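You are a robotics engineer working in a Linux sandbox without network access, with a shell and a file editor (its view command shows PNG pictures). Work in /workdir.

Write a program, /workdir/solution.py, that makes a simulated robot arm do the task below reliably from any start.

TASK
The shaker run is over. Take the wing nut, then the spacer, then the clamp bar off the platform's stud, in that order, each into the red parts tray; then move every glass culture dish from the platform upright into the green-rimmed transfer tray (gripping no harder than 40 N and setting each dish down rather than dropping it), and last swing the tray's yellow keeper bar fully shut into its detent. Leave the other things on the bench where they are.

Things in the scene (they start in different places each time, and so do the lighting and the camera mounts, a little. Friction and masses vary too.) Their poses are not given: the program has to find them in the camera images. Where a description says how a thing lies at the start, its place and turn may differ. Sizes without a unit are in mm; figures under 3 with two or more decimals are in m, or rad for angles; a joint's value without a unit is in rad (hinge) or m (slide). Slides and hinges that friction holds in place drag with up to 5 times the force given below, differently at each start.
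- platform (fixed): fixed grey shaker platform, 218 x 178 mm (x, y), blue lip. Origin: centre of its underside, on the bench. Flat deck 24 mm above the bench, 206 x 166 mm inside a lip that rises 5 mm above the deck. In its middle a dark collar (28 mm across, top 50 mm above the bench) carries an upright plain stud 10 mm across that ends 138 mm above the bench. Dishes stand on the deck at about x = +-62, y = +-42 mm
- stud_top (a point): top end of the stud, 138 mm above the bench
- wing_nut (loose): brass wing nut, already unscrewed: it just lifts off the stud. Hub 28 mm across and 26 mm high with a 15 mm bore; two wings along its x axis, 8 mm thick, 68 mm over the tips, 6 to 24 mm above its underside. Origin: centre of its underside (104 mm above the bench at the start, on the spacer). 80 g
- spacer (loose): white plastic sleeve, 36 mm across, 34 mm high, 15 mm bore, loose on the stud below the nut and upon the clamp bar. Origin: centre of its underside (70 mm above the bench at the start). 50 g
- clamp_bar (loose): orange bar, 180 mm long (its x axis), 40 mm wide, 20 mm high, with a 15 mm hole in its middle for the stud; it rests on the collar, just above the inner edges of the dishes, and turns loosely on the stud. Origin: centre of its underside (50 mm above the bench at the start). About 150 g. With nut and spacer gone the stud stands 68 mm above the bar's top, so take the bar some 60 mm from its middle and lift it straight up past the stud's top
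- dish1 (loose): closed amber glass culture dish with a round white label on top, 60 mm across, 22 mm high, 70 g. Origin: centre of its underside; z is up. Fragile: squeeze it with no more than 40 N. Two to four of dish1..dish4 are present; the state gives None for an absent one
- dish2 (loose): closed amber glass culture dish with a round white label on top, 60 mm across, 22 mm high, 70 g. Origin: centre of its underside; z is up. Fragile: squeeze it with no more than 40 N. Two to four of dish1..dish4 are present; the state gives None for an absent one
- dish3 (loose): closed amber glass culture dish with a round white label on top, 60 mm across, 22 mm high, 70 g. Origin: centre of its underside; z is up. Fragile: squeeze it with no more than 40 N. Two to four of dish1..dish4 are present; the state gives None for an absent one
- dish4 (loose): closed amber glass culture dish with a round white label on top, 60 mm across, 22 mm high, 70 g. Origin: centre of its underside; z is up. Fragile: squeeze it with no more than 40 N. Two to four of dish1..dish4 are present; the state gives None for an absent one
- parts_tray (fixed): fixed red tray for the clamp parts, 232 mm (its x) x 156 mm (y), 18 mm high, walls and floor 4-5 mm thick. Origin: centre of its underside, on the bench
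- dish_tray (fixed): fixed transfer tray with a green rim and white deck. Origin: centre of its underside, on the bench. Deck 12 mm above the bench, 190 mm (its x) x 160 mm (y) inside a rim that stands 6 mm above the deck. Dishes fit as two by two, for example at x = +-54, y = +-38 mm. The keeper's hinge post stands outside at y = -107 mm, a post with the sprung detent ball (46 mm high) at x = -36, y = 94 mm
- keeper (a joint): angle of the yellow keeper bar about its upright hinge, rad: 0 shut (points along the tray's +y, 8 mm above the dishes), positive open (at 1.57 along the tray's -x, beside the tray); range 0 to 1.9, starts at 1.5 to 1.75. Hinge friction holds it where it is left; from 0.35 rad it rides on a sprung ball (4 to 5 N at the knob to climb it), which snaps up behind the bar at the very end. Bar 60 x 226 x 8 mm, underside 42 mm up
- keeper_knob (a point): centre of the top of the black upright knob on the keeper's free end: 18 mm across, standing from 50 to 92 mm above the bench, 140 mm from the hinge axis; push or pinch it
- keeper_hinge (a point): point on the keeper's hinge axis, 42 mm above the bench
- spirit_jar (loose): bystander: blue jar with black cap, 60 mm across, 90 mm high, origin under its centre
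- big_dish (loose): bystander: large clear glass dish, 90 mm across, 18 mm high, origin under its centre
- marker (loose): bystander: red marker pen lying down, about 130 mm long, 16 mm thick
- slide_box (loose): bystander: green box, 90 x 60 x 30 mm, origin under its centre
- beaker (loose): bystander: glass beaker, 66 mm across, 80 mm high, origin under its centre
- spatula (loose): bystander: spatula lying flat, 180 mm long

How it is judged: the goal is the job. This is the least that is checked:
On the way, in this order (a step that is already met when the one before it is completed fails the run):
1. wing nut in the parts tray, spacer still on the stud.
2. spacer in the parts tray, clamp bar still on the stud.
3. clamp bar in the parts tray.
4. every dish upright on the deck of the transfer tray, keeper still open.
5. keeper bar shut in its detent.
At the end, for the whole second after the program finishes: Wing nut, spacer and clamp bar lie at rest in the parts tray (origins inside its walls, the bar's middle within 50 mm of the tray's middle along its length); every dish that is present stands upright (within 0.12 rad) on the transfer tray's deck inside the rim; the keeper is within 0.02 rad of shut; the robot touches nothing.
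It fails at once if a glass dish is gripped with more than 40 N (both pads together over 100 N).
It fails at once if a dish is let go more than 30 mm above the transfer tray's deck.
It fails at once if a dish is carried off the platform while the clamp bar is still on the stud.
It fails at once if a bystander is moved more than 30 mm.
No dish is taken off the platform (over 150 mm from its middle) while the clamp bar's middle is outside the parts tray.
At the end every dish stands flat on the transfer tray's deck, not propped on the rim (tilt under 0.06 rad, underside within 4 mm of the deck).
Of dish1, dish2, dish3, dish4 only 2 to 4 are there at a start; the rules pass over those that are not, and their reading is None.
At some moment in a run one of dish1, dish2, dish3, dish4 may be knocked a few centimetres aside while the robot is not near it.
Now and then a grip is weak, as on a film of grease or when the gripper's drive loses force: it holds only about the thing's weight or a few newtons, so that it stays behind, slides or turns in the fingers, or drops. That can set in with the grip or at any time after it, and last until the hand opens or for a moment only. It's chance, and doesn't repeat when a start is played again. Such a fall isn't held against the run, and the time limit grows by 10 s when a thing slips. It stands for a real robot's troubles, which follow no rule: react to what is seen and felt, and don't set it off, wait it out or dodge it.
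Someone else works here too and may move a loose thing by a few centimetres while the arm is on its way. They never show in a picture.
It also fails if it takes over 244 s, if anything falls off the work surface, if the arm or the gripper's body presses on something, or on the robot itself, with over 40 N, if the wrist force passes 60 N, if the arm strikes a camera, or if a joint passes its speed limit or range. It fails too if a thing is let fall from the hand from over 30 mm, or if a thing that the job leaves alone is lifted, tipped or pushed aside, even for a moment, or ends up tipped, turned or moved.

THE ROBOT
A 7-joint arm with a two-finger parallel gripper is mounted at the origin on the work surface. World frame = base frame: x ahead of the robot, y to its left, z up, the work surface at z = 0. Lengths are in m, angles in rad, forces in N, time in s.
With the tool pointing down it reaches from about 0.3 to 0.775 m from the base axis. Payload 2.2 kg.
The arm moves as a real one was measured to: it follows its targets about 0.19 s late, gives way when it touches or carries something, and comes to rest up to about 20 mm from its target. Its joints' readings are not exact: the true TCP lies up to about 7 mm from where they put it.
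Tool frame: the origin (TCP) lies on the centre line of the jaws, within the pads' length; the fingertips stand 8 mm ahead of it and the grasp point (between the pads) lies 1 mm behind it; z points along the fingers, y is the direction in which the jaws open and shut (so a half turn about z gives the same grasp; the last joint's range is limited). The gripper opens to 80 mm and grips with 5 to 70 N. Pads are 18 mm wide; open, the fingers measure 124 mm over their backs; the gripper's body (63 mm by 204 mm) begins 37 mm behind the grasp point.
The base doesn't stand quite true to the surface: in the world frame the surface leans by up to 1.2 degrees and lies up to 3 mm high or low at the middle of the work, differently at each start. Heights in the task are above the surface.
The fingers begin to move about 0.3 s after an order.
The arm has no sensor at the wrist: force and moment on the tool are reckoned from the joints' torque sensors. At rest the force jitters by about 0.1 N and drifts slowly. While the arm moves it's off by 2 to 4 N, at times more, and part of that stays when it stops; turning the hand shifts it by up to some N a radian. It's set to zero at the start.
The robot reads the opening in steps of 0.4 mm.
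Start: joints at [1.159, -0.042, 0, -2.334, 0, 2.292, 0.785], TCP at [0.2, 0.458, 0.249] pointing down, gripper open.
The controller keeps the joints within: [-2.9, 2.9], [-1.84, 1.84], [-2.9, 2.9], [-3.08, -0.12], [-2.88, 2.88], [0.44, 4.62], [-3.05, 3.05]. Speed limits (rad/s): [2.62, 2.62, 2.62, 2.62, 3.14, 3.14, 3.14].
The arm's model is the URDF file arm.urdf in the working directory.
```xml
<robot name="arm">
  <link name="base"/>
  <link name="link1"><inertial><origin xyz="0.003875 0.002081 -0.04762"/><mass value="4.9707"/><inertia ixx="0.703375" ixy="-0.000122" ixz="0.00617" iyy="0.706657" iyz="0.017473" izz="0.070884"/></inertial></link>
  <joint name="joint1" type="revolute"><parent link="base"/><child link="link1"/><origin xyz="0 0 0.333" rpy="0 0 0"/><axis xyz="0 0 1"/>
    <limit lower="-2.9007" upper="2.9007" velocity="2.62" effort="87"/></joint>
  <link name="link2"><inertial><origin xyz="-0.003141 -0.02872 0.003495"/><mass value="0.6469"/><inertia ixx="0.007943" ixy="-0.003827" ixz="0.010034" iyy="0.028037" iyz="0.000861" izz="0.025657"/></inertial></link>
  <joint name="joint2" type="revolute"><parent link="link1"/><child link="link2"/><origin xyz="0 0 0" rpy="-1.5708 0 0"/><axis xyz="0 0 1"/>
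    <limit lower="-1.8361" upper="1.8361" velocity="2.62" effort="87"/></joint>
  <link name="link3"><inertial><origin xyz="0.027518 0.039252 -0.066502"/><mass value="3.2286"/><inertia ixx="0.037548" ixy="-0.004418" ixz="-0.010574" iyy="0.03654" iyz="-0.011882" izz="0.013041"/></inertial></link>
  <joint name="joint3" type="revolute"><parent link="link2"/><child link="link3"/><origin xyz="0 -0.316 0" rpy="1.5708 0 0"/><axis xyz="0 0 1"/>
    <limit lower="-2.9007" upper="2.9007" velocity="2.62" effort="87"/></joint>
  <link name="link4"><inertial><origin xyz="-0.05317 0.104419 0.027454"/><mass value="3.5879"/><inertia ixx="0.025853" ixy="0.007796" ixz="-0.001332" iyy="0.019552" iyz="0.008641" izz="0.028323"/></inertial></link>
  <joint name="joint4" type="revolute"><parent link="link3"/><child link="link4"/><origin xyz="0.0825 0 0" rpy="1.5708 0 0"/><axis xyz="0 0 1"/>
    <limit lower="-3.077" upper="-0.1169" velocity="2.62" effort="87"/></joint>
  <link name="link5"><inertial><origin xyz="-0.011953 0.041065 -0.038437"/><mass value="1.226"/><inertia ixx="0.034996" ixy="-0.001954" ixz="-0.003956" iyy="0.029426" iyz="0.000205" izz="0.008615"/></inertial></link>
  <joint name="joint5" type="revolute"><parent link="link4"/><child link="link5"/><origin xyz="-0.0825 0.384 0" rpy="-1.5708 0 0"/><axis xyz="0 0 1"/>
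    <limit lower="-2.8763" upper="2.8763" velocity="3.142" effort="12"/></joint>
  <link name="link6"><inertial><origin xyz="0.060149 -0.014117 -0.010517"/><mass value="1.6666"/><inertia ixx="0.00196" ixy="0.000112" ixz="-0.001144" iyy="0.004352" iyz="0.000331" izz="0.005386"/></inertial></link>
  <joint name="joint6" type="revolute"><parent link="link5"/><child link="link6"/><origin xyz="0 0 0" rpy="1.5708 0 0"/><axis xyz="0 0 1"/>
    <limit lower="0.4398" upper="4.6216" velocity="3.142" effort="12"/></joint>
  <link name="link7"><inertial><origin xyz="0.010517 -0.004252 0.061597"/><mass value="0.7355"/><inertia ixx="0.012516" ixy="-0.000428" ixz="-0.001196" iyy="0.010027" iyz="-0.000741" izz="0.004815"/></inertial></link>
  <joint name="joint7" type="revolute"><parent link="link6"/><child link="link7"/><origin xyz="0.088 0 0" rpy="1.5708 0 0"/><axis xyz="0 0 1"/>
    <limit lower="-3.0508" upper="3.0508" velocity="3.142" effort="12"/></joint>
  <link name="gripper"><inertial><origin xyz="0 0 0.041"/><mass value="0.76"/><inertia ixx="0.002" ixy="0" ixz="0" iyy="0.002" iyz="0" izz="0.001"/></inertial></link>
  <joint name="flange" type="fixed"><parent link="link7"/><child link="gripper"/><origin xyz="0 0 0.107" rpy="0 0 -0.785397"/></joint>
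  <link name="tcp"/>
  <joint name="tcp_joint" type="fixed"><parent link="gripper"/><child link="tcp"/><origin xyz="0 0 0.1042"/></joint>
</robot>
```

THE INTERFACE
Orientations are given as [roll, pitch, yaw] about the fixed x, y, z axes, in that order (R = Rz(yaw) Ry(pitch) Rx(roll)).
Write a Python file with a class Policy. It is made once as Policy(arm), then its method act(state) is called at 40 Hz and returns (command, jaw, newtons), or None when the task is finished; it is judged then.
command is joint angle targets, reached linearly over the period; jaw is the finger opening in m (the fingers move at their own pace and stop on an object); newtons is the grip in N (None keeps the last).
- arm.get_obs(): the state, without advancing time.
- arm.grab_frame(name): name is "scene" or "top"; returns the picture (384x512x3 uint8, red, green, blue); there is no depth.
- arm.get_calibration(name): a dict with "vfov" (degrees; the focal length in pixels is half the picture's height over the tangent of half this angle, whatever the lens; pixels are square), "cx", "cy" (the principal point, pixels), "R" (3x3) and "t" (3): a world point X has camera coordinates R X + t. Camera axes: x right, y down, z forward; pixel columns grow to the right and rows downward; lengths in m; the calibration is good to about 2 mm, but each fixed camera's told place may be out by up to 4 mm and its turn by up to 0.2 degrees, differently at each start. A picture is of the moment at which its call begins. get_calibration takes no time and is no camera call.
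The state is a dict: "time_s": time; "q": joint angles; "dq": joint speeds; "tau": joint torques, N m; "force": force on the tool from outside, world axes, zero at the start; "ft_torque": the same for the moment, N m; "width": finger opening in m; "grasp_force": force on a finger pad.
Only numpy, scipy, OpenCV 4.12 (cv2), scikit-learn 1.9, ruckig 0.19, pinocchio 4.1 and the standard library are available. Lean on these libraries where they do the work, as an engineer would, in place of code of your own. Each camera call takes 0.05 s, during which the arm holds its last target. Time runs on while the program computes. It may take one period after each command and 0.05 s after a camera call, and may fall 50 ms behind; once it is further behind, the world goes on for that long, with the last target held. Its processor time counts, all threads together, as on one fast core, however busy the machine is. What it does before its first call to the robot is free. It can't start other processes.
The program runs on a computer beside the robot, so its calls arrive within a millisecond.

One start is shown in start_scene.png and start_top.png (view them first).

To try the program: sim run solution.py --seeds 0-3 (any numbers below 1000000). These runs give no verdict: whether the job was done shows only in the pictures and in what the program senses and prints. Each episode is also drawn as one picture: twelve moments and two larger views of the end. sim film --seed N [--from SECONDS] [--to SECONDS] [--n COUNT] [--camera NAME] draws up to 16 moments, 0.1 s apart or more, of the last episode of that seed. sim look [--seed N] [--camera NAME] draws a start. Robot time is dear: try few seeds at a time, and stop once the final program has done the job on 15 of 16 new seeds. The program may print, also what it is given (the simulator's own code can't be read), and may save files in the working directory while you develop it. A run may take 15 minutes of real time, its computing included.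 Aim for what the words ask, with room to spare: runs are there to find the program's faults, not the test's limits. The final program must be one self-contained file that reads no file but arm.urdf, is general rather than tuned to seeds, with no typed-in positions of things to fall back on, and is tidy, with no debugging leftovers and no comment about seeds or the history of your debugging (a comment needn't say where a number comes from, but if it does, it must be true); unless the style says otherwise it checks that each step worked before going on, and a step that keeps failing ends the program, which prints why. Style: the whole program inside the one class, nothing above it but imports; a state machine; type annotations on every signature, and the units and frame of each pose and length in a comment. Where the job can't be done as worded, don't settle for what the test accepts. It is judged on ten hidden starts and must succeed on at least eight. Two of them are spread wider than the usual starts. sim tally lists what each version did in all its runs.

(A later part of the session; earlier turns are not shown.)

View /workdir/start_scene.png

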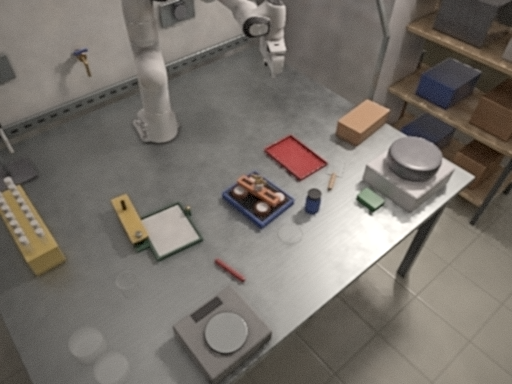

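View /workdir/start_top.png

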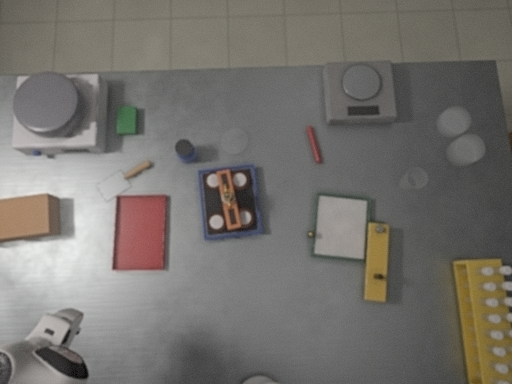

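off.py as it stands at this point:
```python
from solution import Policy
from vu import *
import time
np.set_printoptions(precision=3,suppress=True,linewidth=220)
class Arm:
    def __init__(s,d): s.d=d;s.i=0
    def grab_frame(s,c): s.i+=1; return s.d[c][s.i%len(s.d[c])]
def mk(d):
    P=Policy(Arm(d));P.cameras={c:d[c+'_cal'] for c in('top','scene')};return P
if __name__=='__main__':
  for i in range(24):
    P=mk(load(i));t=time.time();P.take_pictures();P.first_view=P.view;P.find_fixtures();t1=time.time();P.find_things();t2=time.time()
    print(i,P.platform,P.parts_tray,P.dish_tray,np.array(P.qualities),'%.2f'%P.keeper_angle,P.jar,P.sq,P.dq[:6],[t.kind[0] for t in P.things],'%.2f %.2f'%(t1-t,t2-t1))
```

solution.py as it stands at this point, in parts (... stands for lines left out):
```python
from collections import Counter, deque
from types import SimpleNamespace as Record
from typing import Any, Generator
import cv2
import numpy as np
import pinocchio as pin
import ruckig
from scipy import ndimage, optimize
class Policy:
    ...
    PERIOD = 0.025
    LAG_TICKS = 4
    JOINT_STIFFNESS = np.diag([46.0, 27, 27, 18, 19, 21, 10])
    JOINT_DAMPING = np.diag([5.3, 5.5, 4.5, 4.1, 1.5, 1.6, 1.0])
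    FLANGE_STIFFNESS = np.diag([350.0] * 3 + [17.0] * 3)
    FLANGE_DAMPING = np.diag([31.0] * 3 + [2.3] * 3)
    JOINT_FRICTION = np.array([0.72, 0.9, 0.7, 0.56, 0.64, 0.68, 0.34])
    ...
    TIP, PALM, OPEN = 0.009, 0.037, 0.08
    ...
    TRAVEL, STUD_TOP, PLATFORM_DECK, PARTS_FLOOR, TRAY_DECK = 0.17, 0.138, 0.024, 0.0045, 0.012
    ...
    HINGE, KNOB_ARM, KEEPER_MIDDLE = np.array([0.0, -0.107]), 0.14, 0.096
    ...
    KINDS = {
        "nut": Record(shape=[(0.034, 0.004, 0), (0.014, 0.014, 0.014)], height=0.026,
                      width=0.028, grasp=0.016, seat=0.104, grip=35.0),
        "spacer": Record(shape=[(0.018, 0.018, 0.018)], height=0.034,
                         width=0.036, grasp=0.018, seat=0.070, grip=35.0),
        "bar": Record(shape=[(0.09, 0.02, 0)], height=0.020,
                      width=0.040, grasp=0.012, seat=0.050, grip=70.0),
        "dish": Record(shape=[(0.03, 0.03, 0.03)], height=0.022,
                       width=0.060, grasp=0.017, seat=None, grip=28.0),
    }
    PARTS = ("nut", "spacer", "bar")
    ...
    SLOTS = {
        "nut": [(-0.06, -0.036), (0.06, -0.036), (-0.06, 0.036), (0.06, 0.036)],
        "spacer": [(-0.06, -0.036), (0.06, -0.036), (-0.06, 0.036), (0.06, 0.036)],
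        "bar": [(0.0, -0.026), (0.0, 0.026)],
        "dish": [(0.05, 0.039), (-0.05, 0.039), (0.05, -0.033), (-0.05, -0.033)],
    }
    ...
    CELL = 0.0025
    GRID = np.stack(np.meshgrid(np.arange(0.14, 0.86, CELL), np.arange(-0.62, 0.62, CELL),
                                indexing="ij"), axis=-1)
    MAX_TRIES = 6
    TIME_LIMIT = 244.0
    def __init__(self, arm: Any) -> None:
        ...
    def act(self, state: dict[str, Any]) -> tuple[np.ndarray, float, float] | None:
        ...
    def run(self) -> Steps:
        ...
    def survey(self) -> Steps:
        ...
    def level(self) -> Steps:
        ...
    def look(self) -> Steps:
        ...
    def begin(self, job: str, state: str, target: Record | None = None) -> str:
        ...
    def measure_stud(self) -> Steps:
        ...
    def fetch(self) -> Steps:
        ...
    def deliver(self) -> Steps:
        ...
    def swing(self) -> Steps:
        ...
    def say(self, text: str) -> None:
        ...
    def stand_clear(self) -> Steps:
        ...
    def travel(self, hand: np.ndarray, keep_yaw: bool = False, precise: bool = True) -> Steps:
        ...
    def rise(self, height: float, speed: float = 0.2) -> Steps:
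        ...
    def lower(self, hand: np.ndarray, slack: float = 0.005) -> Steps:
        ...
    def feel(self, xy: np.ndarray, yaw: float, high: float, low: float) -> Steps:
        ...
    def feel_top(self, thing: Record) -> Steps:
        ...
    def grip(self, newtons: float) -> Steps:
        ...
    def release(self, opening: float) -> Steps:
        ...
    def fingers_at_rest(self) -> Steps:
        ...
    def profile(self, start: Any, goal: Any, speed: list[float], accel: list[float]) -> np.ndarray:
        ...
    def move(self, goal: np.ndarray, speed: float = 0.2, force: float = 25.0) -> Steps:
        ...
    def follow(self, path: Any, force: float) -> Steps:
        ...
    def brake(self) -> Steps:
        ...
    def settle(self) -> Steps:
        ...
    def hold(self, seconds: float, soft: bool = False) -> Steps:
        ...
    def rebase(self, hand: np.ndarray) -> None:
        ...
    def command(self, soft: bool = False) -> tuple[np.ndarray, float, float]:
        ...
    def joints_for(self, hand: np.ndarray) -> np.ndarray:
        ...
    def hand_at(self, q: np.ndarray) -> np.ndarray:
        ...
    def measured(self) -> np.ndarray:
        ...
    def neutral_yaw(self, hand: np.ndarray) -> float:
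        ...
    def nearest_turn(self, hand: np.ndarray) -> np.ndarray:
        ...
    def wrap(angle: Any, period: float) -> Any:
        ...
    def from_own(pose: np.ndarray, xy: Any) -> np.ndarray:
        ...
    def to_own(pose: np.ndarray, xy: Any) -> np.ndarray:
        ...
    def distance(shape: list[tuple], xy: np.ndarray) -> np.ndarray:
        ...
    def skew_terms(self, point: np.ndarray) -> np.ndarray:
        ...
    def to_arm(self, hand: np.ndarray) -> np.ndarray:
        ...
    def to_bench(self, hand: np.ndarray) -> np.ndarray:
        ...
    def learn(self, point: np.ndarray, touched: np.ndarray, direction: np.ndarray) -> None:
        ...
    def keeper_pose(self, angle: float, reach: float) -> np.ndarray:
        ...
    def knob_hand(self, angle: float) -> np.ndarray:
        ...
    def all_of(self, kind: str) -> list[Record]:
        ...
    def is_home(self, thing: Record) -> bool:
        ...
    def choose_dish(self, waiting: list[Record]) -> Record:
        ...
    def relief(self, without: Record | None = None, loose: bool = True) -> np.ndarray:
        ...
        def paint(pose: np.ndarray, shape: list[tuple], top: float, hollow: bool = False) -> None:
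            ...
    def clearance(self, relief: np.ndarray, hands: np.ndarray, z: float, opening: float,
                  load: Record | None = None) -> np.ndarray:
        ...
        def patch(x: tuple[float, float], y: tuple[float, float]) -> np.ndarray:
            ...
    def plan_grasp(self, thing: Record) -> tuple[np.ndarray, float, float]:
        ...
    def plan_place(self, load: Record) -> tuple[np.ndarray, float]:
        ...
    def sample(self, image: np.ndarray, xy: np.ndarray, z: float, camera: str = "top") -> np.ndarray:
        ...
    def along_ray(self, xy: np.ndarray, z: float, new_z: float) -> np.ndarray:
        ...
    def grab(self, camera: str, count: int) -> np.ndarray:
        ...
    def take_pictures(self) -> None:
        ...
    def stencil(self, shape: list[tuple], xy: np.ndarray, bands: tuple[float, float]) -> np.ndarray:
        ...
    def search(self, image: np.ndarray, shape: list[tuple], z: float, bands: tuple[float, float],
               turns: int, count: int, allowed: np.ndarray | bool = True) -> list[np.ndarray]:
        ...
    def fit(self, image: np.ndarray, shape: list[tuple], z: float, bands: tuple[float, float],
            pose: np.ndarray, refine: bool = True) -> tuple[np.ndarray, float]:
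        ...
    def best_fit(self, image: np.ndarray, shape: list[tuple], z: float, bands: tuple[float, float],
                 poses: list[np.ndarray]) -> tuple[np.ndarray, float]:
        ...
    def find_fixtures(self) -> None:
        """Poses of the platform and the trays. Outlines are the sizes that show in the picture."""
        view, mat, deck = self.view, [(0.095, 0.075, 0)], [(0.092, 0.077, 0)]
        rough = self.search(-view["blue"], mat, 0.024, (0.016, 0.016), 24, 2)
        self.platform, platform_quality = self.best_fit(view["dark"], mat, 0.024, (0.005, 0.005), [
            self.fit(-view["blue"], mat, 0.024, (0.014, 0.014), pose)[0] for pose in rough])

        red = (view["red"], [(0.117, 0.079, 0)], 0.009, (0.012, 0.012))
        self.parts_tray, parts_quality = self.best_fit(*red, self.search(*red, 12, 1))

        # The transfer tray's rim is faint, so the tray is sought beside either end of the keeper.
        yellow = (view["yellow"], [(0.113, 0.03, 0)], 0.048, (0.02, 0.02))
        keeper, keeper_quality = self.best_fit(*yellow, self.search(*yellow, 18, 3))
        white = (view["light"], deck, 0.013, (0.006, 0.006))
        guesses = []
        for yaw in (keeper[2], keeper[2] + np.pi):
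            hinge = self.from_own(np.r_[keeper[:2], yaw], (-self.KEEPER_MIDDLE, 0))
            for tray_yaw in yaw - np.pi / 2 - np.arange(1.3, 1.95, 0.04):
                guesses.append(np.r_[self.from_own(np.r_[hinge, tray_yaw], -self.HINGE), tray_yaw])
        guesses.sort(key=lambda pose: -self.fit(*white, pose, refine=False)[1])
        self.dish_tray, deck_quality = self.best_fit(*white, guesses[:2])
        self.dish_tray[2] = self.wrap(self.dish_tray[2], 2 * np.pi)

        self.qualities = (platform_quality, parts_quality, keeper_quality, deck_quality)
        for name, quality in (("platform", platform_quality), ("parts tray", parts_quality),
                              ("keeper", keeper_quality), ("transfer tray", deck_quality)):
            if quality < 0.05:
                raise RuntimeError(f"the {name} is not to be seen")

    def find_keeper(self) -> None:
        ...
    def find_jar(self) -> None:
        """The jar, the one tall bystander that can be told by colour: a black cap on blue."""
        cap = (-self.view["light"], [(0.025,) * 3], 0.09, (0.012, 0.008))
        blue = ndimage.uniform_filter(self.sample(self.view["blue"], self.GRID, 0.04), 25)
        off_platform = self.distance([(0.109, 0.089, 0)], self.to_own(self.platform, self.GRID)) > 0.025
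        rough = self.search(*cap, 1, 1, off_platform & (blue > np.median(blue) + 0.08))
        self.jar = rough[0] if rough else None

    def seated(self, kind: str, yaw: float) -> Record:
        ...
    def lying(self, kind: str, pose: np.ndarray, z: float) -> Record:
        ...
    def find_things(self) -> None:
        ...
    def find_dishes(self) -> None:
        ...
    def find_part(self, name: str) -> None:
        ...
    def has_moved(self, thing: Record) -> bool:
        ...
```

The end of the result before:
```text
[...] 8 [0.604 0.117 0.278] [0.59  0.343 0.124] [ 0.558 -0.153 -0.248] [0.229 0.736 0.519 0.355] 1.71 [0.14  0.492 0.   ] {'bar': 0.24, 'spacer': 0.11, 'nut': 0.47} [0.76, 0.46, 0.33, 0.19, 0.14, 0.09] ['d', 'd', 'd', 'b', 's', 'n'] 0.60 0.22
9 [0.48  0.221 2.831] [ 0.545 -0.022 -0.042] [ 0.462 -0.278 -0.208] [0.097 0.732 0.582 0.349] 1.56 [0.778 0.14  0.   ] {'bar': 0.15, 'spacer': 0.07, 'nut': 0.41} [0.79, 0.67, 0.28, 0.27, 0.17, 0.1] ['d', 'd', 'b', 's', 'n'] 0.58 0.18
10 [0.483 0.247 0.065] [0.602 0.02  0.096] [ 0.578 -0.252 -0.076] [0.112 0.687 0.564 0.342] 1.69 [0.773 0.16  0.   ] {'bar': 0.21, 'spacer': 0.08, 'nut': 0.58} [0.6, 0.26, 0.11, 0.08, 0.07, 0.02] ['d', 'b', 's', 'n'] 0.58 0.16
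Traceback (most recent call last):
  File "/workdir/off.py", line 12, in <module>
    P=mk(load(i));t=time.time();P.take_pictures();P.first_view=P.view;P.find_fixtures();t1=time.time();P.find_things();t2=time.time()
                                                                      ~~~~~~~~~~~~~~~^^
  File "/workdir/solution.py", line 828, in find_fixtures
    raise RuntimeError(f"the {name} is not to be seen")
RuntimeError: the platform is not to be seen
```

```bash
cd /workdir; python - <<'E'
s=open('solution.py').read()
s=s.replace('''        self.platform, platform_quality = self.best_fit(view["dark"], mat, 0.024, (0.005, 0.005), [
            self.fit(-view["blue"], mat, 0.024, (0.014, 0.014), pose)[0] for pose in rough])
''','''        pose, platform_quality = self.best_fit(-view["blue"], mat, 0.024, (0.014, 0.014), rough)
        self.platform, _ = self.fit(view["dark"], mat, 0.024, (0.005, 0.005), pose)
''')
s=s.replace('''ndimage.uniform_filter(self.sample(self.view["blue"], self.GRID, 0.04), 25)''','''ndimage.uniform_filter(1.0 * (self.sample(self.view["blue"], self.GRID, 0.04) > 0.6), 25)''').replace('(blue > np.median(blue) + 0.08)','(blue > 0.02)')
open('solution.py','w').write(s)
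E
cat > dev.py <<'E'
import os,pickle,sys,time,numpy as np
sys.path.insert(0,'/workdir')
import solution
class Rec:
    def __init__(s,a): s.a=a; s.fr=[]
    def get_calibration(s,n): return s.a.get_calibration(n)
    def grab_frame(s,n):
        f=s.a.grab_frame(n); s.fr.append((n,f)); return f
class Policy(solution.Policy):
    def __init__(s,arm):
        super().__init__(Rec(arm)); s.log=[]; s.looks=[]
    def act(s,st):
        try: r=super().act(st)
        except Exception:
            import traceback; print(traceback.format_exc()); r=None
        s.log.append(dict(st,ref=s.reference.copy(),job=s.job,jaw=s.jaw,N=s.newtons,held=s.held and s.held.kind,cmd=r and r[0],skew=s.skew.copy()))
        if r is None or st['time_s']>240:
            n='data/r%d.pkl'%(time.time()*100%1e8); pickle.dump(dict(log=s.log,looks=s.looks,cams=s.cameras),open(n,'wb')); print(n,'skew',(s.skew*1e3).round(1)); return None
        return r
    def take_pictures(s):
        s.arm.fr=[]; super().take_pictures()
        s.looks.append(dict(t=s.state['time_s'],top=[f for n,f in s.arm.fr if n=='top'],scene=[f for n,f in s.arm.fr if n=='scene'],stage=s.stage,held=s.held,q=s.state['q'],job=s.job,stud=s.stud_measured))
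    def find_things(s):
        super().find_things(); o=[]
        for t in s.things:
            tr=min((('P',s.platform),('R',s.parts_tray),('G',s.dish_tray)),key=lambda a:np.linalg.norm(a[1][:2]-t.pose[:2]))
            p=s.to_own(tr[1],t.pose[:2])*1e3; o.append('%s:%s(%.0f,%.0f,z%.0f%s)'%(t.kind[0],tr[0],p[0],p[1],t.base*1e3,'' if t.level else '~'))
        s.looks[-1]['things']=s.things
        s.say(' '.join(o)+' k=%.3f'%s.keeper_angle+(' %s %s'%(getattr(s,'sq',''),getattr(s,'dq','')) if os.path.exists('verbose') else ''))
    def learn(s,p,t,d):
        s.say('  learn %s resid %.1f raw %.1f'%(d.round(1),1e3*d@(t[:3]-s.to_arm(np.r_[p,0])[:3]),1e3*d@(t[:3]-p))); super().learn(p,t,d)
    def grip(s,n):
        a=s.measured(); w=yield from super().grip(n)
        if os.path.exists('verbose') or s.state['grasp_force']<.8*n: s.say('  grip %s w=%.1f f=%.1f shift %s'%(s.job,w*1e3,s.state['grasp_force'],((s.measured()-a)*1e3).round(1)))
        return w
E
touch verbose; OMP_NUM_THREADS=1 python off.py | cut -c1-150; sim run dev.py --seeds 1
```

```text
0 [0.508 0.245 3.059] [0.658 0.027 0.068] [ 0.64  -0.208 -0.008] [0.488 0.671 0.573 0.331] 1.53 [0.74  0.232 0.   ] {'bar': 0.19, 'spacer': 0.17, 'nut
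1 [0.516 0.056 2.94 ] [ 0.533  0.397 -0.033] [ 0.564 -0.274 -0.146] [0.613 0.625 0.579 0.383] 1.70 [0.768 0.205 0.   ] {'bar': 0.23, 'spacer': 0.07, '
2 [0.487 0.292 3.058] [ 0.521 -0.079  3.009] [ 0.571 -0.33  -0.121] [0.479 0.721 0.505 0.422] 1.67 [0.783 0.172 0.   ] {'bar': 0.18, 'spacer': 0.18, '
3 [ 0.587 -0.082  2.874] [ 0.534  0.166 -0.1  ] [ 0.559 -0.301 -0.121] [0.47  0.755 0.518 0.374] 1.64 [0.723 0.18  0.   ] {'bar': 0.17, 'spacer': 0.07
4 [0.469 0.272 2.73 ] [ 0.561  0.024 -0.103] [ 0.588 -0.2   -0.119] [0.474 0.721 0.595 0.321] 1.70 [0.725 0.132 0.   ] {'bar': 0.11, 'spacer': -0.0, '
5 [0.523 0.081 0.396] [0.485 0.336 0.133] [ 0.591 -0.215 -0.205] [0.622 0.767 0.603 0.418] 1.68 [0.715 0.137 0.   ] {'bar': 0.23, 'spacer': 0.09, 'nut
6 [0.521 0.239 3.066] [ 0.681 -0.072 -0.048] [ 0.437 -0.233 -0.241] [0.368 0.679 0.542 0.314] 1.75 [0.788 0.222 0.   ] {'bar': 0.1, 'spacer': 0.08, 'n
7 [0.625 0.083 2.814] [0.594 0.321 0.098] [ 0.553 -0.32  -0.173] [0.523 0.628 0.568 0.477] 1.62 [0.77 0.17 0.  ] {'bar': 0.2, 'spacer': 0.21, 'nut': 0
8 [0.604 0.117 0.278] [0.59  0.343 0.124] [ 0.558 -0.153 -0.248] [0.477 0.736 0.519 0.355] 1.71 [0.81  0.155 0.   ] {'bar': 0.24, 'spacer': 0.11, 'nut
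9 [0.48  0.221 2.831] [ 0.545 -0.022 -0.042] [ 0.462 -0.278 -0.208] [0.447 0.732 0.582 0.349] 1.56 [0.778 0.14  0.   ] {'bar': 0.15, 'spacer': 0.07, '
10 [0.483 0.247 0.065] [0.602 0.02  0.096] [ 0.578 -0.252 -0.076] [0.34  0.687 0.564 0.342] 1.69 [0.773 0.16  0.   ] {'bar': 0.21, 'spacer': 0.08, 'nu
11 [0.443 0.353 2.914] [ 0.626  0.009 -0.109] [ 0.5   -0.29  -0.054] [0.507 0.743 0.583 0.327] 1.57 [0.788 0.197 0.   ] {'bar': 0.13, 'spacer': -0.13,
12 [ 0.653 -0.041  0.115] [ 0.563  0.185 -0.117] [ 0.519 -0.333 -0.234] [0.471 0.703 0.48  0.212] 1.58 [0.763 0.175 0.   ] {'bar': 0.21, 'spacer': 0.1
13 [0.501 0.04  2.899] [0.495 0.26  2.992] [ 0.656 -0.233 -0.226] [0.399 0.577 0.391 0.351] 1.62 [0.76  0.172 0.   ] {'bar': 0.19, 'spacer': 0.1, 'nut
14 [0.478 0.148 0.503] [0.417 0.385 0.066] [ 0.452 -0.204 -0.044] [0.57  0.703 0.594 0.363] 1.68 [0.728 0.12  0.   ] {'bar': 0.21, 'spacer': 0.06, 'nu
15 [0.476 0.099 0.092] [0.396 0.308 0.103] [ 0.462 -0.238 -0.2  ] [0.591 0.729 0.474 0.29 ] 1.67 [0.795 0.115 0.   ] {'bar': 0.2, 'spacer': 0.23, 'nut
16 [0.447 0.216 2.739] [ 0.598 -0.051 -0.046] [ 0.575 -0.276 -0.085] [0.487 0.676 0.41  0.21 ] 1.74 [0.773 0.137 0.   ] {'bar': 0.14, 'spacer': 0.06, 
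17 [0.459 0.247 0.008] [ 0.427 -0.032  0.034] [ 0.481 -0.289 -0.223] [0.501 0.765 0.549 0.409] 1.75 [0.763 0.15  0.   ] {'bar': 0.17, 'spacer': 0.09, 
18 [0.535 0.075 0.112] [0.378 0.283 0.026] [ 0.532 -0.193  0.019] [0.543 0.721 0.569 0.316] 1.72 [0.72  0.195 0.   ] {'bar': 0.18, 'spacer': 0.08, 'nu
19 [ 0.622 -0.027  2.806] [0.602 0.344 0.022] [ 0.571 -0.317 -0.123] [0.458 0.674 0.353 0.287] 1.65 [0.695 0.15  0.   ] {'bar': 0.2, 'spacer': 0.07, '
20 [0.519 0.129 0.132] [0.441 0.337 0.148] [ 0.544 -0.248 -0.173] [0.559 0.737 0.464 0.209] 1.53 [0.773 0.202 0.   ] {'bar': 0.18, 'spacer': -0.04, 'n
21 [0.502 0.222 0.004] [ 0.639 -0.064 -0.12 ] [ 0.524 -0.339  0.05 ] [0.393 0.724 0.515 0.39 ] 1.56 [0.573 0.34  0.   ] {'bar': 0.16, 'spacer': 0.07, 
22 [0.51  0.094 0.289] [0.54  0.337 0.101] [ 0.501 -0.18  -0.114] [0.497 0.731 0.537 0.434] 1.59 [0.745 0.152 0.   ] {'bar': 0.21, 'spacer': 0.11, 'nu
23 [0.568 0.28  2.635] [ 0.62  -0.009 -0.087] [ 0.58  -0.238 -0.225] [0.472 0.68  0.562 0.21 ] 1.60 [0.748 0.145 0.   ] {'bar': 0.16, 'spacer': 0.03, 
seed 1: ran (69.4 s, 3.02 s of it while the program computed)
  peaks (forces smoothed over 0.04 s; joint_speed as a share of its limit): {'wrist_N': 13.36, 'joint_speed': 0.63}; upsets: ['dish3 knocked at 40.8 s']
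  printed:
    [  0.1 s] d:P(60,44,z24) d:P(-63,-40,z24) d:P(60,-41,z24) d:P(-65,41,z24) b:P(0,0,z50) s:P(0,0,z70) n:P(0,0,z104) k=1.703 {'bar': 0.23, 'spacer': 0.07, 'nut': 0.5} [0.67, 0.49, 0.44, 0.36, 0.18, 0.02, 0.01, -0.0]
    [  4.6 s]   learn [0. 0. 1.] resid 4.8 raw 4.8
    [ 10.2 s]   learn [0. 0. 1.] resid 5.1 raw 5.2
    [ 12.8 s] d:P(60,44,z24) d:P(-63,-40,z24) d:P(60,-41,z24) d:P(-65,40,z24) b:P(0,0,z50) s:P(0,0,z70) n:P(0,0,z104) k=1.702 {'bar': 0.22, 'spacer': 0.06, 'nut': 0.48} [0.78, 0.5, 0.47, 0.36, 0.18, 0.08, 0.05, 0.01]
    [ 17.3 s]   grip nut w=26.4 f=34.7 shift [  2.9  -9.1   1.3 -11.1]
    [ 25.4 s] d:P(60,44,z24) d:P(-63,-40,z24) d:P(60,-41,z24) d:P(-6,-2,z50~) b:P(0,0,z50) s:P(0,0,z70) n:R(56,29,z4) k=1.703 {'bar': 0.19, 'spacer': 0.49, 'nut': 0.1, 'nut_t': 0.08} [0.56, 0.52, 0.46, 0.44, 0.37, 0.02, 0.0, -0.01]
    [ 30.1 s]   grip measuring the stud w=9.4 f=40.0 shift [  6.4 -10.2  -0.1 -19. ]
    [ 30.9 s]   learn [-0.5  0.8  0. ] resid -12.5 raw -12.3
    [ 33.5 s]   grip measuring the stud w=9.4 f=40.0 shift [1.7 1.2 0.1 3.5]
    [ 34.3 s]   learn [0.8 0.6 0. ] resid 2.0 raw 2.3
    [ 36.5 s]   learn [0. 0. 1.] resid -0.4 raw 4.8
    [ 39.3 s] spacer: the fingers met something 10 mm too high
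    [ 41.8 s] d:P(60,44,z24) d:P(-64,-43,z24) d:P(60,-41,z24) d:P(-6,-2,z50~) b:P(0,0,z50) s:P(0,0,z70) n:R(58,28,z4) k=1.700 {'bar': 0.19, 'spacer': 0.47, 'nut': 0.1, 'nut_t': 0.12} [0.78, 0.58, 0.46, 0.42, 0.14, 0.05, 0.03, -0.01]
    [ 44.9 s] spacer: the fingers met something 10 mm too high
    [ 46.9 s] d:P(60,44,z24) d:P(-63,-43,z24) d:P(60,-41,z24) d:P(-6,-2,z50~) b:P(0,0,z50) s:P(0,0,z70) n:R(57,28,z4) k=1.700 {'bar': 0.18, 'spacer': 0.46, 'nut': 0.1, 'nut_t': 0.13} [0.78, 0.58, 0.46, 0.41, 0.17, 0.04, 0.04, -0.02]
    [ 50.6 s] spacer: the fingers met something 10 mm too high
    [ 52.7 s] d:P(60,44,z24) d:P(-63,-43,z24) d:P(60,-41,z24) d:P(-6,-2,z50~) b:P(0,0,z50) s:P(0,0,z70) n:R(56,29,z4) k=1.700 {'bar': 0.18, 'spacer': 0.45, 'nut': 0.1, 'nut_t': 0.1} [0.78, 0.58, 0.47, 0.43, 0.14, 0.06, 0.04, 0.03]
    [ 56.4 s] spacer: the fingers met something 10 mm too high
    [ 58.5 s] d:P(60,44,z24) d:P(-63,-43,z24) d:P(60,-41,z24) d:P(-6,-2,z50~) b:P(0,0,z50) s:P(0,0,z70) n:R(56,29,z4) k=1.700 {'bar': 0.18, 'spacer': 0.46, 'nut': 0.1, 'nut_t': 0.1} [0.79, 0.58, 0.46, 0.43, 0.14, 0.04, 0.04, 0.03]
    [ 62.2 s] spacer: the fingers met something 10 mm too high
    [ 64.3 s] d:P(60,44,z24) d:P(-63,-43,z24) d:P(60,-41,z24) d:P(-6,-2,z50~) b:P(0,0,z50) s:P(0,0,z70) n:R(56,29,z4) k=1.700 {'bar': 0.19, 'spacer': 0.47, 'nut': 0.1, 'nut_t': 0.1} [0.77, 0.58, 0.46, 0.43, 0.18, 0.04, 0.03, 0.02]
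    [ 68.0 s] spacer: the fingers met something 10 mm too high
    [ 68.0 s] giving up, spacer failed 6 times: the fingers met something 10 mm too high
    data/r22299000.pkl skew [ 8.4  0.2  0.7 -8.8 -0.2 -0.7  5.  -2.9 -0.7]
seed 1 drawn, picture: /workdir/pics/film_26_1.png
1 run
```

View /workdir/pics/film_26_1.png

```bash
cd /workdir; wc solution.py; cat > tr.py <<'E'
import sys,pickle,numpy as np
from solution import Policy
np.set_printoptions(precision=1,suppress=True,linewidth=220)
P=Policy(None);L=pickle.load(open(sys.argv[1],'rb'))['log'];a,b,n=map(float,sys.argv[2:5])
for i,l in enumerate(L):
    if a<=l['time_s']<=b and i%n==0: print('%.2f'%l['time_s'],l['ref']*1e3,(P.hand_at(l['q'])-L[max(i-5,0)]['ref'])*1e3,l['force'],l['ft_torque']*100,'%.1f %.1f'%(l['width']*1e3,l['grasp_force']))
E
python tr.py data/r22299000.pkl 1.5 5 4;python tr.py data/r22299000.pkl 15 23.5 5
```

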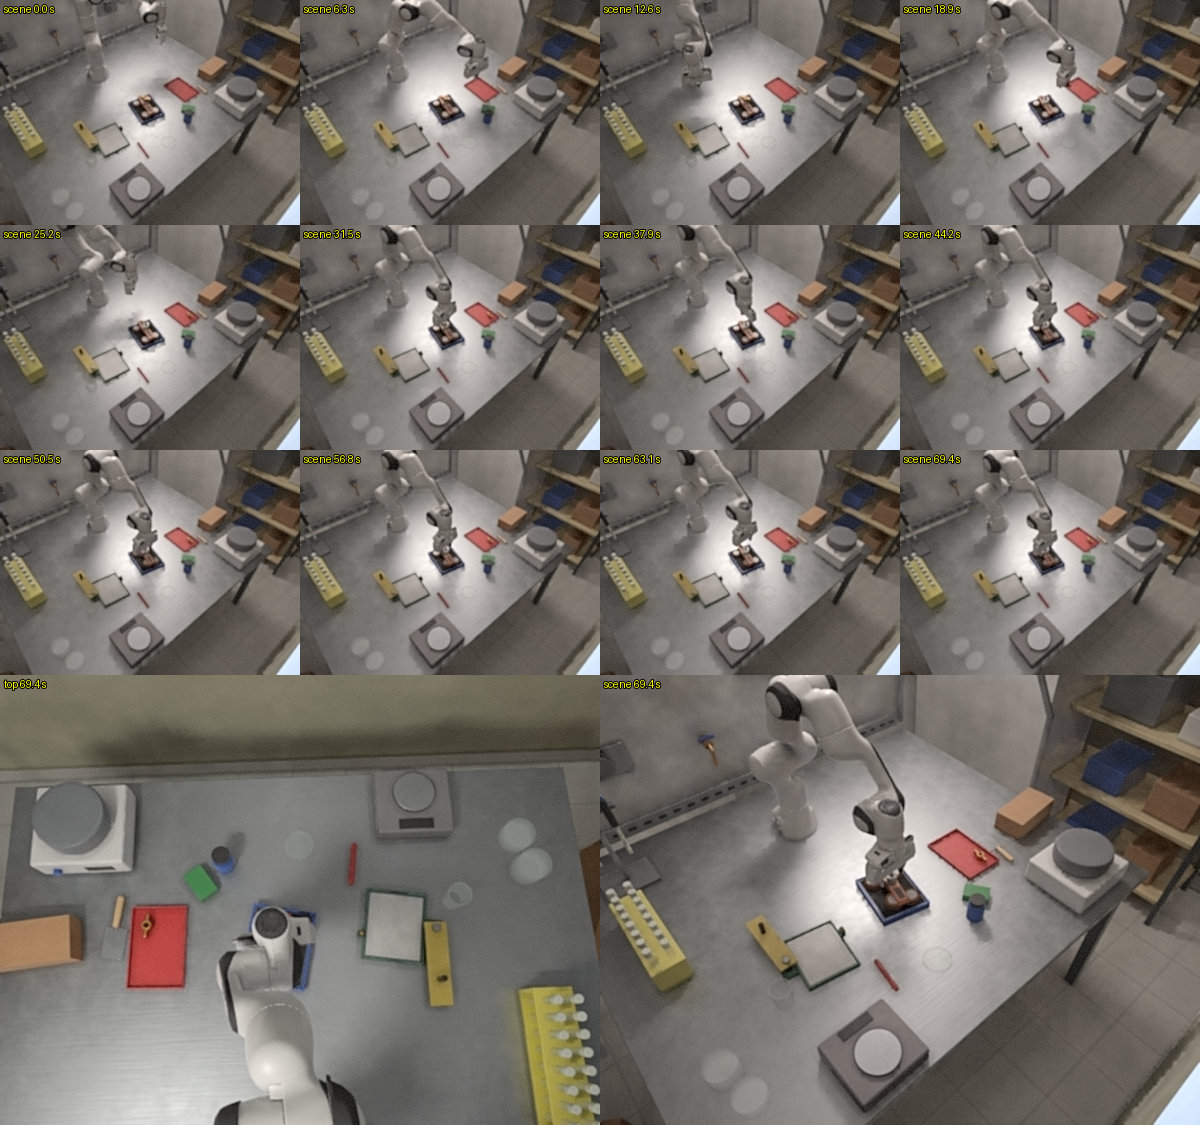

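```text
  914  5768 50537 solution.py
1.57 [300.5 439.5 223.5 798.7] [  9.1  -0.8  -3.3 -29.2] [-1.9  1.   0. ] [ 3.6 11.2 12.4] 64.4 0.0
1.68 [335.5 433.2 215.5 673.4] [ 10.9  -1.2  -4.  -34.5] [-1.1  0.  -0.3] [-0.9  0.9  6. ] 54.3 0.0
1.77 [370.5 426.9 207.4 548.1] [ 10.6  -1.1  -3.9 -35. ] [-3.   0.  -0.6] [-2.4  9.6 10.5] 44.5 0.0
1.88 [405.5 420.5 199.3 422.8] [  9.4  -0.4  -2.9 -33.3] [-2.9  0.1  0.6] [0.  3.7 7.7] 34.4 0.0
1.98 [440.5 414.2 191.3 297.4] [  8.7   0.5  -1.5 -31.8] [-3.8  1.1  0.7] [ 4.4  5.8 12.3] 24.3 0.0
2.08 [475.  408.  183.3 174. ] [  8.5   0.4  -0.7 -31.3] [-4.4 -0.7 -0.8] [-1.2 19.7 -6.6] 14.5 0.0
2.17 [503.7 402.8 176.7  71.3] [  8.7  -0.5  -0.6 -30.9] [-4.8  0.3 -1.5] [ 1.4 19.1 -3.1] 4.3 0.0
2.27 [522.6 399.4 172.4   3.8] [  8.1  -1.2  -0.8 -26.9] [-3.9  0.4  0.2] [-2.5 -5.  -6.2] 0.4 0.0
2.38 [531.4 397.7 170.3 -28.1] [  6.   -1.5  -1.2 -18.8] [-3.8  1.3 -0.5] [ 1.7 -3.  -1.3] 0.4 0.0
2.48 [532.8 397.5 170.  -33. ] [ 2.8 -0.9 -1.3 -8.1] [-4.8  1.2 -0.8] [ 2.6  3.7 -7.2] 0.4 0.0
2.58 [532.8 397.5 169.8 -33. ] [ 0.2 -0.  -0.9 -0.3] [-6.   1.7 -0.3] [ 9.5 14.6 -5.7] 0.4 0.0
2.67 [532.8 397.5 165.5 -33. ] [-0.2  0.2 -0.9  0.4] [-5.7  1.4 -0.5] [ 5.7 16.5 -4.1] 0.4 0.0
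2.77 [532.8 397.5 152.7 -33. ] [-0.8 -0.3 -1.5  0.4] [-6.1  1.5  1.6] [ 3.2 17.6 -3.4] 0.4 0.0
2.88 [532.8 397.5 136.8 -33. ] [-1.1 -0.5 -2.9  0.4] [-5.   1.   1.8] [-0.4  3.8 -5.2] 0.4 0.0
2.98 [532.8 397.5 120.8 -33. ] [-0.9 -0.3 -4.3  0.4] [-5.6  0.6  1.2] [-1.9  2.5 -8.7] 0.4 0.0
3.08 [532.8 397.5 104.8 -33. ] [-0.7 -0.2 -5.   0.4] [-5.4  1.1  1.8] [-0.5 -2.8 -4.5] 0.4 0.0
3.17 [532.8 397.5  88.8 -33. ] [-0.8 -0.3 -4.8  0.3] [-4.5  0.7  1.3] [-2.1 -0.9 -5.8] 0.4 0.0
3.27 [532.8 397.5  72.8 -33. ] [-0.9 -0.3 -3.9  0.3] [-4.7  0.6  1. ] [ 0.3  3.9 -7.8] 0.4 0.0
3.38 [532.8 397.5  56.8 -33. ] [-0.7 -0.2 -2.9  0.4] [-5.4  1.6  1.4] [ 1.3  4.6 -1.7] 0.4 0.0
3.48 [532.8 397.5  41.6 -33. ] [-0.5 -0.  -2.6  0.3] [-4.3  1.6  2.1] [-0.1 -4.9  1.4] 0.4 0.0
3.58 [532.8 397.5  32.9 -33. ] [-0.4  0.1 -2.7  0.4] [-3.6  2.   0.3] [ 3.1 -0.9  6.8] 0.4 0.0
3.67 [532.8 397.5  31.5 -33. ] [-0.2  0.2 -2.   0.3] [-5.1  0.8 -1.6] [ 4.  11.8 -7.5] 0.4 0.0
3.77 [532.8 397.5  31.  -33. ] [-0.1  0.3 -0.5  0.3] [-5.   1.7 -1.2] [ 7.9 23.2 -1.4] 0.4 0.0
3.88 [532.8 397.5  29.  -33. ] [-0.1  0.3 -0.4  0.3] [-5.1  2.  -0.5] [11.7 18.   0.5] 0.4 0.0
3.98 [532.8 397.5  27.  -33. ] [-0.5 -0.  -0.2  0.3] [-5.2  1.6 -0.2] [ 5.9 14.4 -0.7] 0.4 0.0
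4.08 [532.8 397.5  25.  -33. ] [-0.5 -0.1  0.1  0.3] [-5.5  2.3 -0.5] [ 9.  18.1  3.5] 0.4 0.0
4.17 [532.8 397.5  23.  -33. ] [-0.3 -0.   0.1  0.2] [-5.2  1.9 -0.2] [ 8.2 14.5  0.9] 0.4 0.0
4.28 [532.8 397.5  21.  -33. ] [-0.2  0.1 -0.1  0.2] [-5.3  1.5 -0.1] [ 4.7 14.2 -2.7] 0.4 0.0
4.38 [532.8 397.5  19.  -33. ] [-0.2  0.1 -0.4  0.2] [-6.4  1.8 -0.6] [ 7.5 19.7 -2.9] 0.4 0.0
4.47 [532.8 397.5  17.  -33. ] [-0.2  0.1 -0.6  0.2] [-6.4  0.6 -0.6] [  4.4  20.3 -12.6] 0.4 0.0
4.58 [532.7 397.6  18.1 -32.8] [0.2 0.4 0.8 0.1] [-5.5  0.8 -0.4] [ 7.2 18.1 -9.7] 0.4 0.0
4.67 [532.7 397.6  18.7 -32.8] [ 0.5  0.3  0.1 -0.1] [-6.   0.5 -0.2] [  2.5  14.8 -12. ] 0.4 0.1
4.78 [532.7 397.6  25.1 -32.8] [ 0.6  0.4  0.2 -0.1] [-6.3  0.6 -1.1] [  2.9  20.4 -11. ] 0.4 0.0
4.88 [532.7 397.5  40.8 -32.8] [ 1.3  1.   0.7 -0.1] [-5.1 -0.1 -2. ] [  1.7  14.  -15.2] 0.4 0.0
4.97 [532.7 397.3  60.6 -32.8] [ 1.8  1.4  2.1 -0.1] [-4.7 -0.1 -2.4] [  6.8  22.  -14.3] 0.4 0.0
15.00 [515.4  55.9 174.9 495.1] [-0.9 -0.1 -0.9 -2.4] [-3.   0.7 -0.4] [ 0.4 11.4 11.6] 64.1 0.0
15.12 [515.4  55.9 173.6 495.1] [-0.7 -0.1 -0.7 -2.4] [-3.3  0.6 -0.1] [ 0.9 11.   9.7] 64.1 0.0
15.25 [515.4  55.9 167.6 495.1] [-0.4 -0.1 -0.5 -2.1] [-3.1  0.5 -0.1] [-1.5 15.1  9.5] 64.1 0.0
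15.38 [515.5  55.9 161.3 495.1] [ 0.4  0.   0.  -1.8] [-2.4 -0.3  0.8] [-0.4  0.9  2.3] 64.1 0.0
15.50 [515.5  55.9 155.1 495.1] [ 0.3  0.  -0.4 -1.8] [-1.6 -0.9  0.6] [-2.5  1.  -4.8] 64.1 0.0
15.62 [515.5  55.9 148.8 495.1] [-0.1 -0.  -1.1 -1.6] [-3.5 -0.8 -0.1] [-3.6 10.9 -1.6] 64.1 0.0
15.75 [515.5  55.9 142.6 495.1] [ 0.1  0.  -1.1 -1.4] [-3.8  0.4  0.6] [ 1.2  5.7 10.3] 64.1 0.0
15.88 [515.5  55.9 136.3 495.1] [ 0.4  0.  -0.9 -1.4] [-4.4 -0.2  0.3] [-0.  10.3  5.6] 64.1 0.0
16.00 [515.5  55.9 130.1 495.1] [ 0.4  0.  -0.8 -1.4] [-4.2 -0.7  0.9] [-1.7  5.1  2.1] 64.1 0.0
16.12 [515.5  55.9 125.1 495.1] [ 0.2  0.  -0.9 -1.1] [-3.1 -1.2  1.3] [-1.9 -1.1 -5.4] 64.1 0.0
16.25 [515.5  55.9 124.9 495.1] [ 0.2  0.  -0.5 -1.1] [-3.6 -0.6  0.8] [ 0.9 -2.3  1.2] 64.1 0.0
16.38 [515.5  55.9 124.9 495.1] [ 0.2  0.  -0.3 -1.1] [-3.6 -0.8  1.8] [-0.8 -2.1 -0.4] 64.1 0.0
16.50 [515.5  55.9 124.9 495.1] [ 0.2  0.  -0.3 -1.1] [-3.7 -0.7  1.3] [ 0.1 -0.  -0. ] 64.1 0.0
16.62 [515.5  55.9 124.9 495.1] [ 0.2  0.  -0.3 -1.1] [-3.9 -0.6  1.5] [ 0.8 -1.5  1.6] 60.1 0.0
16.75 [515.5  55.9 124.9 495.1] [ 0.2  0.  -0.3 -1.1] [-3.8 -0.8  1.8] [-3.6 -5.3  4.6] 48.1 0.0
16.88 [515.5  55.9 124.9 495.1] [ 1.5 -4.7  0.2 -7.7] [ 1.4 -5.1 -1.8] [-120.   -95.5    9.5] 35.8 3.6
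17.00 [515.5  55.9 124.9 495.1] [  3.2  -9.6   1.1 -13.2] [-3.8 -1.2 -0.4] [-10.6  11.5   4.7] 26.4 34.7
17.12 [515.5  55.9 124.9 495.1] [  3.1  -9.    1.  -12.2] [-0.4 -5.  -0.1] [-104.   -65.1    1.9] 26.4 34.7
17.25 [515.5  55.9 124.9 495.1] [  3.1  -9.    1.  -12.2] [-0.4 -4.8 -0.2] [-100.5  -64.6    3.2] 26.4 34.7
17.38 [518.7  46.8 128.5 483. ] [  3.2  -9.2   1.1 -12.4] [-2.4 -2.  -0.7] [-46.4 -27.5   4.8] 26.4 34.7
17.50 [518.7  46.8 138.9 483. ] [ 0.2 -0.3 -0.   0.3] [-2.9 -1.3 -2.4] [-17.1   4.3   0. ] 26.4 34.7
17.62 [518.6  46.8 150.1 483. ] [ 0.3 -0.4 -0.1 -0.2] [-2.6 -0.5 -2.1] [-27.6   4.1   9.5] 26.4 34.7
17.75 [518.6  46.8 161.4 483. ] [ 0.5 -0.4  0.6 -0.3] [-1.9  0.5 -2.4] [-21.2   4.9  16.8] 26.4 34.7
17.88 [518.6  46.8 171.6 483. ] [ 0.  -0.3  1.4 -0. ] [-2.   0.5 -1.1] [ 0.5 10.4  9.3] 26.4 34.7
18.00 [518.6  46.8 173.9 483. ] [-0.7 -0.1  1.3  0.6] [-3.5  0.  -0.2] [-2.  17.8  5.8] 26.4 34.7
18.19 [519.1  49.4 173.9 479.3] [-1.  -0.1 -0.2  0.7] [-2.8 -0.5 -1.1] [-3.9 10.   0.3] 26.4 34.7
18.32 [522.3  65.1 174.  457.5] [-0.9  0.5 -0.3  4.7] [-3.5 -3.7 -0.9] [-24.1  13.9 -12. ] 26.4 34.7
18.44 [528.4  95.8 174.  414.7] [0.5 2.7 0.7 3.4] [-5.2 -3.3 -0.8] [-23.7  19.7  -4.5] 26.4 34.7
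18.57 [536.  133.1 174.1 362.6] [ 1.6  6.4  1.4 -3. ] [-3.1 -2.6 -1.5] [-13.2  18.5 -14.8] 26.4 34.7
18.69 [543.5 170.6 174.2 310.3] [ 2.   9.1  1.2 -7. ] [-3.5 -0.6 -0.3] [ 0.9  6.7 -4.9] 26.4 34.7
18.82 [551.1 208.1 174.3 258. ] [ 1.9  8.9  0.5 -8.1] [-4.  -0.8 -0.9] [-0.6 13.  -7.3] 26.4 34.7
18.94 [558.6 245.6 174.4 205.6] [ 2.   7.   0.2 -9. ] [-3.5 -2.6 -1.5] [ -7.7  15.5 -21.5] 26.4 34.7
19.07 [566.2 283.1 174.5 153.3] [ 2.3  6.1  0.8 -9.8] [-4.7 -2.  -1. ] [ -6.2  14.4 -18.3] 26.4 34.7
19.19 [573.8 320.6 174.6 101. ] [ 2.   7.   1.6 -9.8] [-4.3 -0.4 -0.3] [-0.7  7.3 -7.7] 26.4 34.7
19.32 [581.3 358.1 174.7  48.7] [ 1.3  8.2  1.7 -9.3] [-4.4  0.4 -0.6] [ 3.2 11.7 -3.6] 26.4 34.7
19.44 [588.1 391.7 174.8   1.7] [ 1.1  8.3  1.4 -9.2] [-5.3 -1.6 -0.9] [ -0.5  15.4 -25.8] 26.4 34.7
19.57 [592.1 411.4 174.8 -25.8] [ 1.1  6.6  1.  -8.6] [-4.5  1.2 -0.9] [ 18.5   9.1 -16.3] 26.4 34.7
19.69 [593.1 416.6 174.9 -32.9] [ 0.6  3.7  0.5 -5. ] [-6.7  0.8 -0.2] [ 14.5   9.8 -24.9] 26.4 34.7
19.82 [593.1 416.6 174.7 -33. ] [-0.3  0.8 -0.1 -1.2] [-6.  -0.7 -0.9] [  3.3  12.5 -23.1] 26.4 34.7
19.94 [593.1 416.6 167.9 -33. ] [-1.  -0.  -1.2 -1.4] [-5.5 -0.7 -0.1] [ -1.6  12.2 -20.9] 26.4 34.7
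20.07 [593.2 416.6 150.5 -33. ] [-1.5 -0.3 -2.3 -1.4] [-6.2 -0.4  0.5] [ -1.5  16.8 -17.6] 26.4 34.7
20.19 [593.2 416.6 131.7 -33. ] [-1.3 -0.1 -3.3 -1.3] [-5.1  0.6  1.1] [-2.4 -1.8 -8.4] 26.4 34.7
20.32 [593.2 416.6 113.  -33. ] [-1.   0.2 -3.7 -1.2] [-4.8  0.6 -1.4] [ 4.9 16.  -9.9] 26.4 34.7
20.44 [593.3 416.6  94.2 -33. ] [-1.   0.2 -3.7 -0.8] [-3.8  0.1 -0.3] [-0.4  4.  -9.3] 26.4 34.7
20.57 [593.3 416.5  75.5 -33. ] [-1.3  0.1 -3.3 -0.7] [-3.8 -0.3  1.1] [ -5.   -4.2 -11.5] 26.4 34.7
20.69 [593.4 416.5  60.  -33. ] [-1.2  0.2 -2.9 -0.6] [-5.9 -1.1  2.2] [-10.7  -8.2 -24.5] 26.4 34.7
20.82 [593.4 416.5  56.4 -33. ] [-0.8  0.4 -1.6 -0.3] [-5.1 -0.5 -1.4] [ -3.    3.9 -17.3] 26.4 34.7
20.94 [593.4 416.5  55.1 -33. ] [-0.4  0.7  0.3 -0.3] [-5.3  0.2 -0.5] [  0.9   9.4 -11.6] 26.4 34.7
21.07 [593.4 416.5  50.8 -33. ] [-0.3  0.5  0.4 -0.5] [-5.  -0.7  0.5] [ -3.3   8.3 -20.2] 26.4 34.7
21.19 [593.4 416.5  46.4 -33. ] [-0.6  0.  -0.4 -0.5] [-3.2 -0.5 -0.6] [ -1.2   7.2 -12.7] 26.4 34.7
21.32 [593.4 416.5  42.1 -33. ] [-0.6 -0.1 -1.2 -0.5] [-4.6  0.8  0.4] [ 1.5  3.3 -6.9] 26.4 34.7
21.44 [593.4 416.5  37.7 -33. ] [-0.4  0.1 -1.1 -0.5] [-4.9  0.3  0.4] [ -1.7   2.2 -10.5] 26.4 34.7
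21.57 [593.4 416.5  33.3 -33. ] [-0.2  0.2 -0.6 -0.5] [-4.   0.8  1.1] [-1.9 -4.2 -4.7] 26.4 34.7
21.69 [593.4 416.5  28.9 -33. ] [-0.1  0.3 -0.4 -0.3] [-5.3  0.4  0.9] [ -3.2   1.  -11.4] 26.4 34.7
21.82 [593.4 416.5  24.6 -33. ] [-0.2  0.1 -0.5 -0.4] [-4.1  1.4  0.9] [-0.4 -0.4  0.3] 26.4 34.7
21.94 [593.5 416.5  22.4 -33. ] [ 0.1  0.2 -0.1 -0.4] [-5.7  0.3  3.5] [-11.1   2.2 -10.3] 26.4 34.8
22.07 [593.5 416.5  22.4 -33. ] [ 0.9  0.6  2.8 -0.5] [-5.6  0.2 -0.5] [  1.6  15.4 -13.6] 26.4 34.7
22.19 [593.5 416.5  22.4 -33. ] [ 0.7  0.5  2.3 -0.5] [-5.8  0.3 -0.4] [  1.5  16.  -12.9] 26.4 34.7
22.32 [593.5 416.5  22.4 -33. ] [ 0.7  0.5  2.3 -0.5] [-5.6  0.2 -0.3] [  1.   13.  -14.1] 27.5 0.9
22.44 [593.5 416.5  22.4 -33. ] [ 0.7  0.5  2.3 -0.5] [-5.7  0.2  0.1] [  0.6  12.6 -13.5] 37.3 0.0
22.57 [593.5 416.5  22.4 -33. ] [ 0.7  0.5  2.3 -0.5] [-5.7  0.2  0.3] [  1.8  12.6 -14.2] 40.2 0.0
22.69 [594.2 417.   26.  -33.5] [ 0.7  0.5  2.3 -0.5] [-5.8  0.3  0.3] [  0.9  12.4 -12.6] 40.5 0.0
22.82 [594.1 417.   38.5 -33.5] [ 0.7  0.5  0.6 -0. ] [-5.5 -0.5 -1.6] [ -1.9  15.3 -16.5] 40.5 0.0
22.94 [594.1 417.1  62.1 -33.5] [ 2.2  1.5  2.7 -0. ] [-4.8  1.6 -1.6] [ 7.  11.9 -1. ] 40.5 0.0
23.07 [594.  417.1  87.1 -33.5] [ 2.6  1.7  5.  -0. ] [-5.6  2.3  0.5] [6.9 9.1 0.8] 40.5 0.0
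23.19 [594.  417.1 112.1 -33.5] [ 1.7  1.   5.7 -0.1] [-4.2  1.8 -0.9] [ 9.4 16.3  2.9] 40.5 0.0
23.32 [593.9 417.1 137.1 -33.5] [ 0.9  0.4  5.  -0.1] [-5.2 -0.2 -0.7] [  3.3  17.6 -13.8] 40.5 0.0
23.44 [593.9 417.1 160.8 -33.5] [ 0.4  0.   4.  -0.1] [-4.   1.4 -1.3] [ 7.4 18.4  0.2] 40.5 0.0
```

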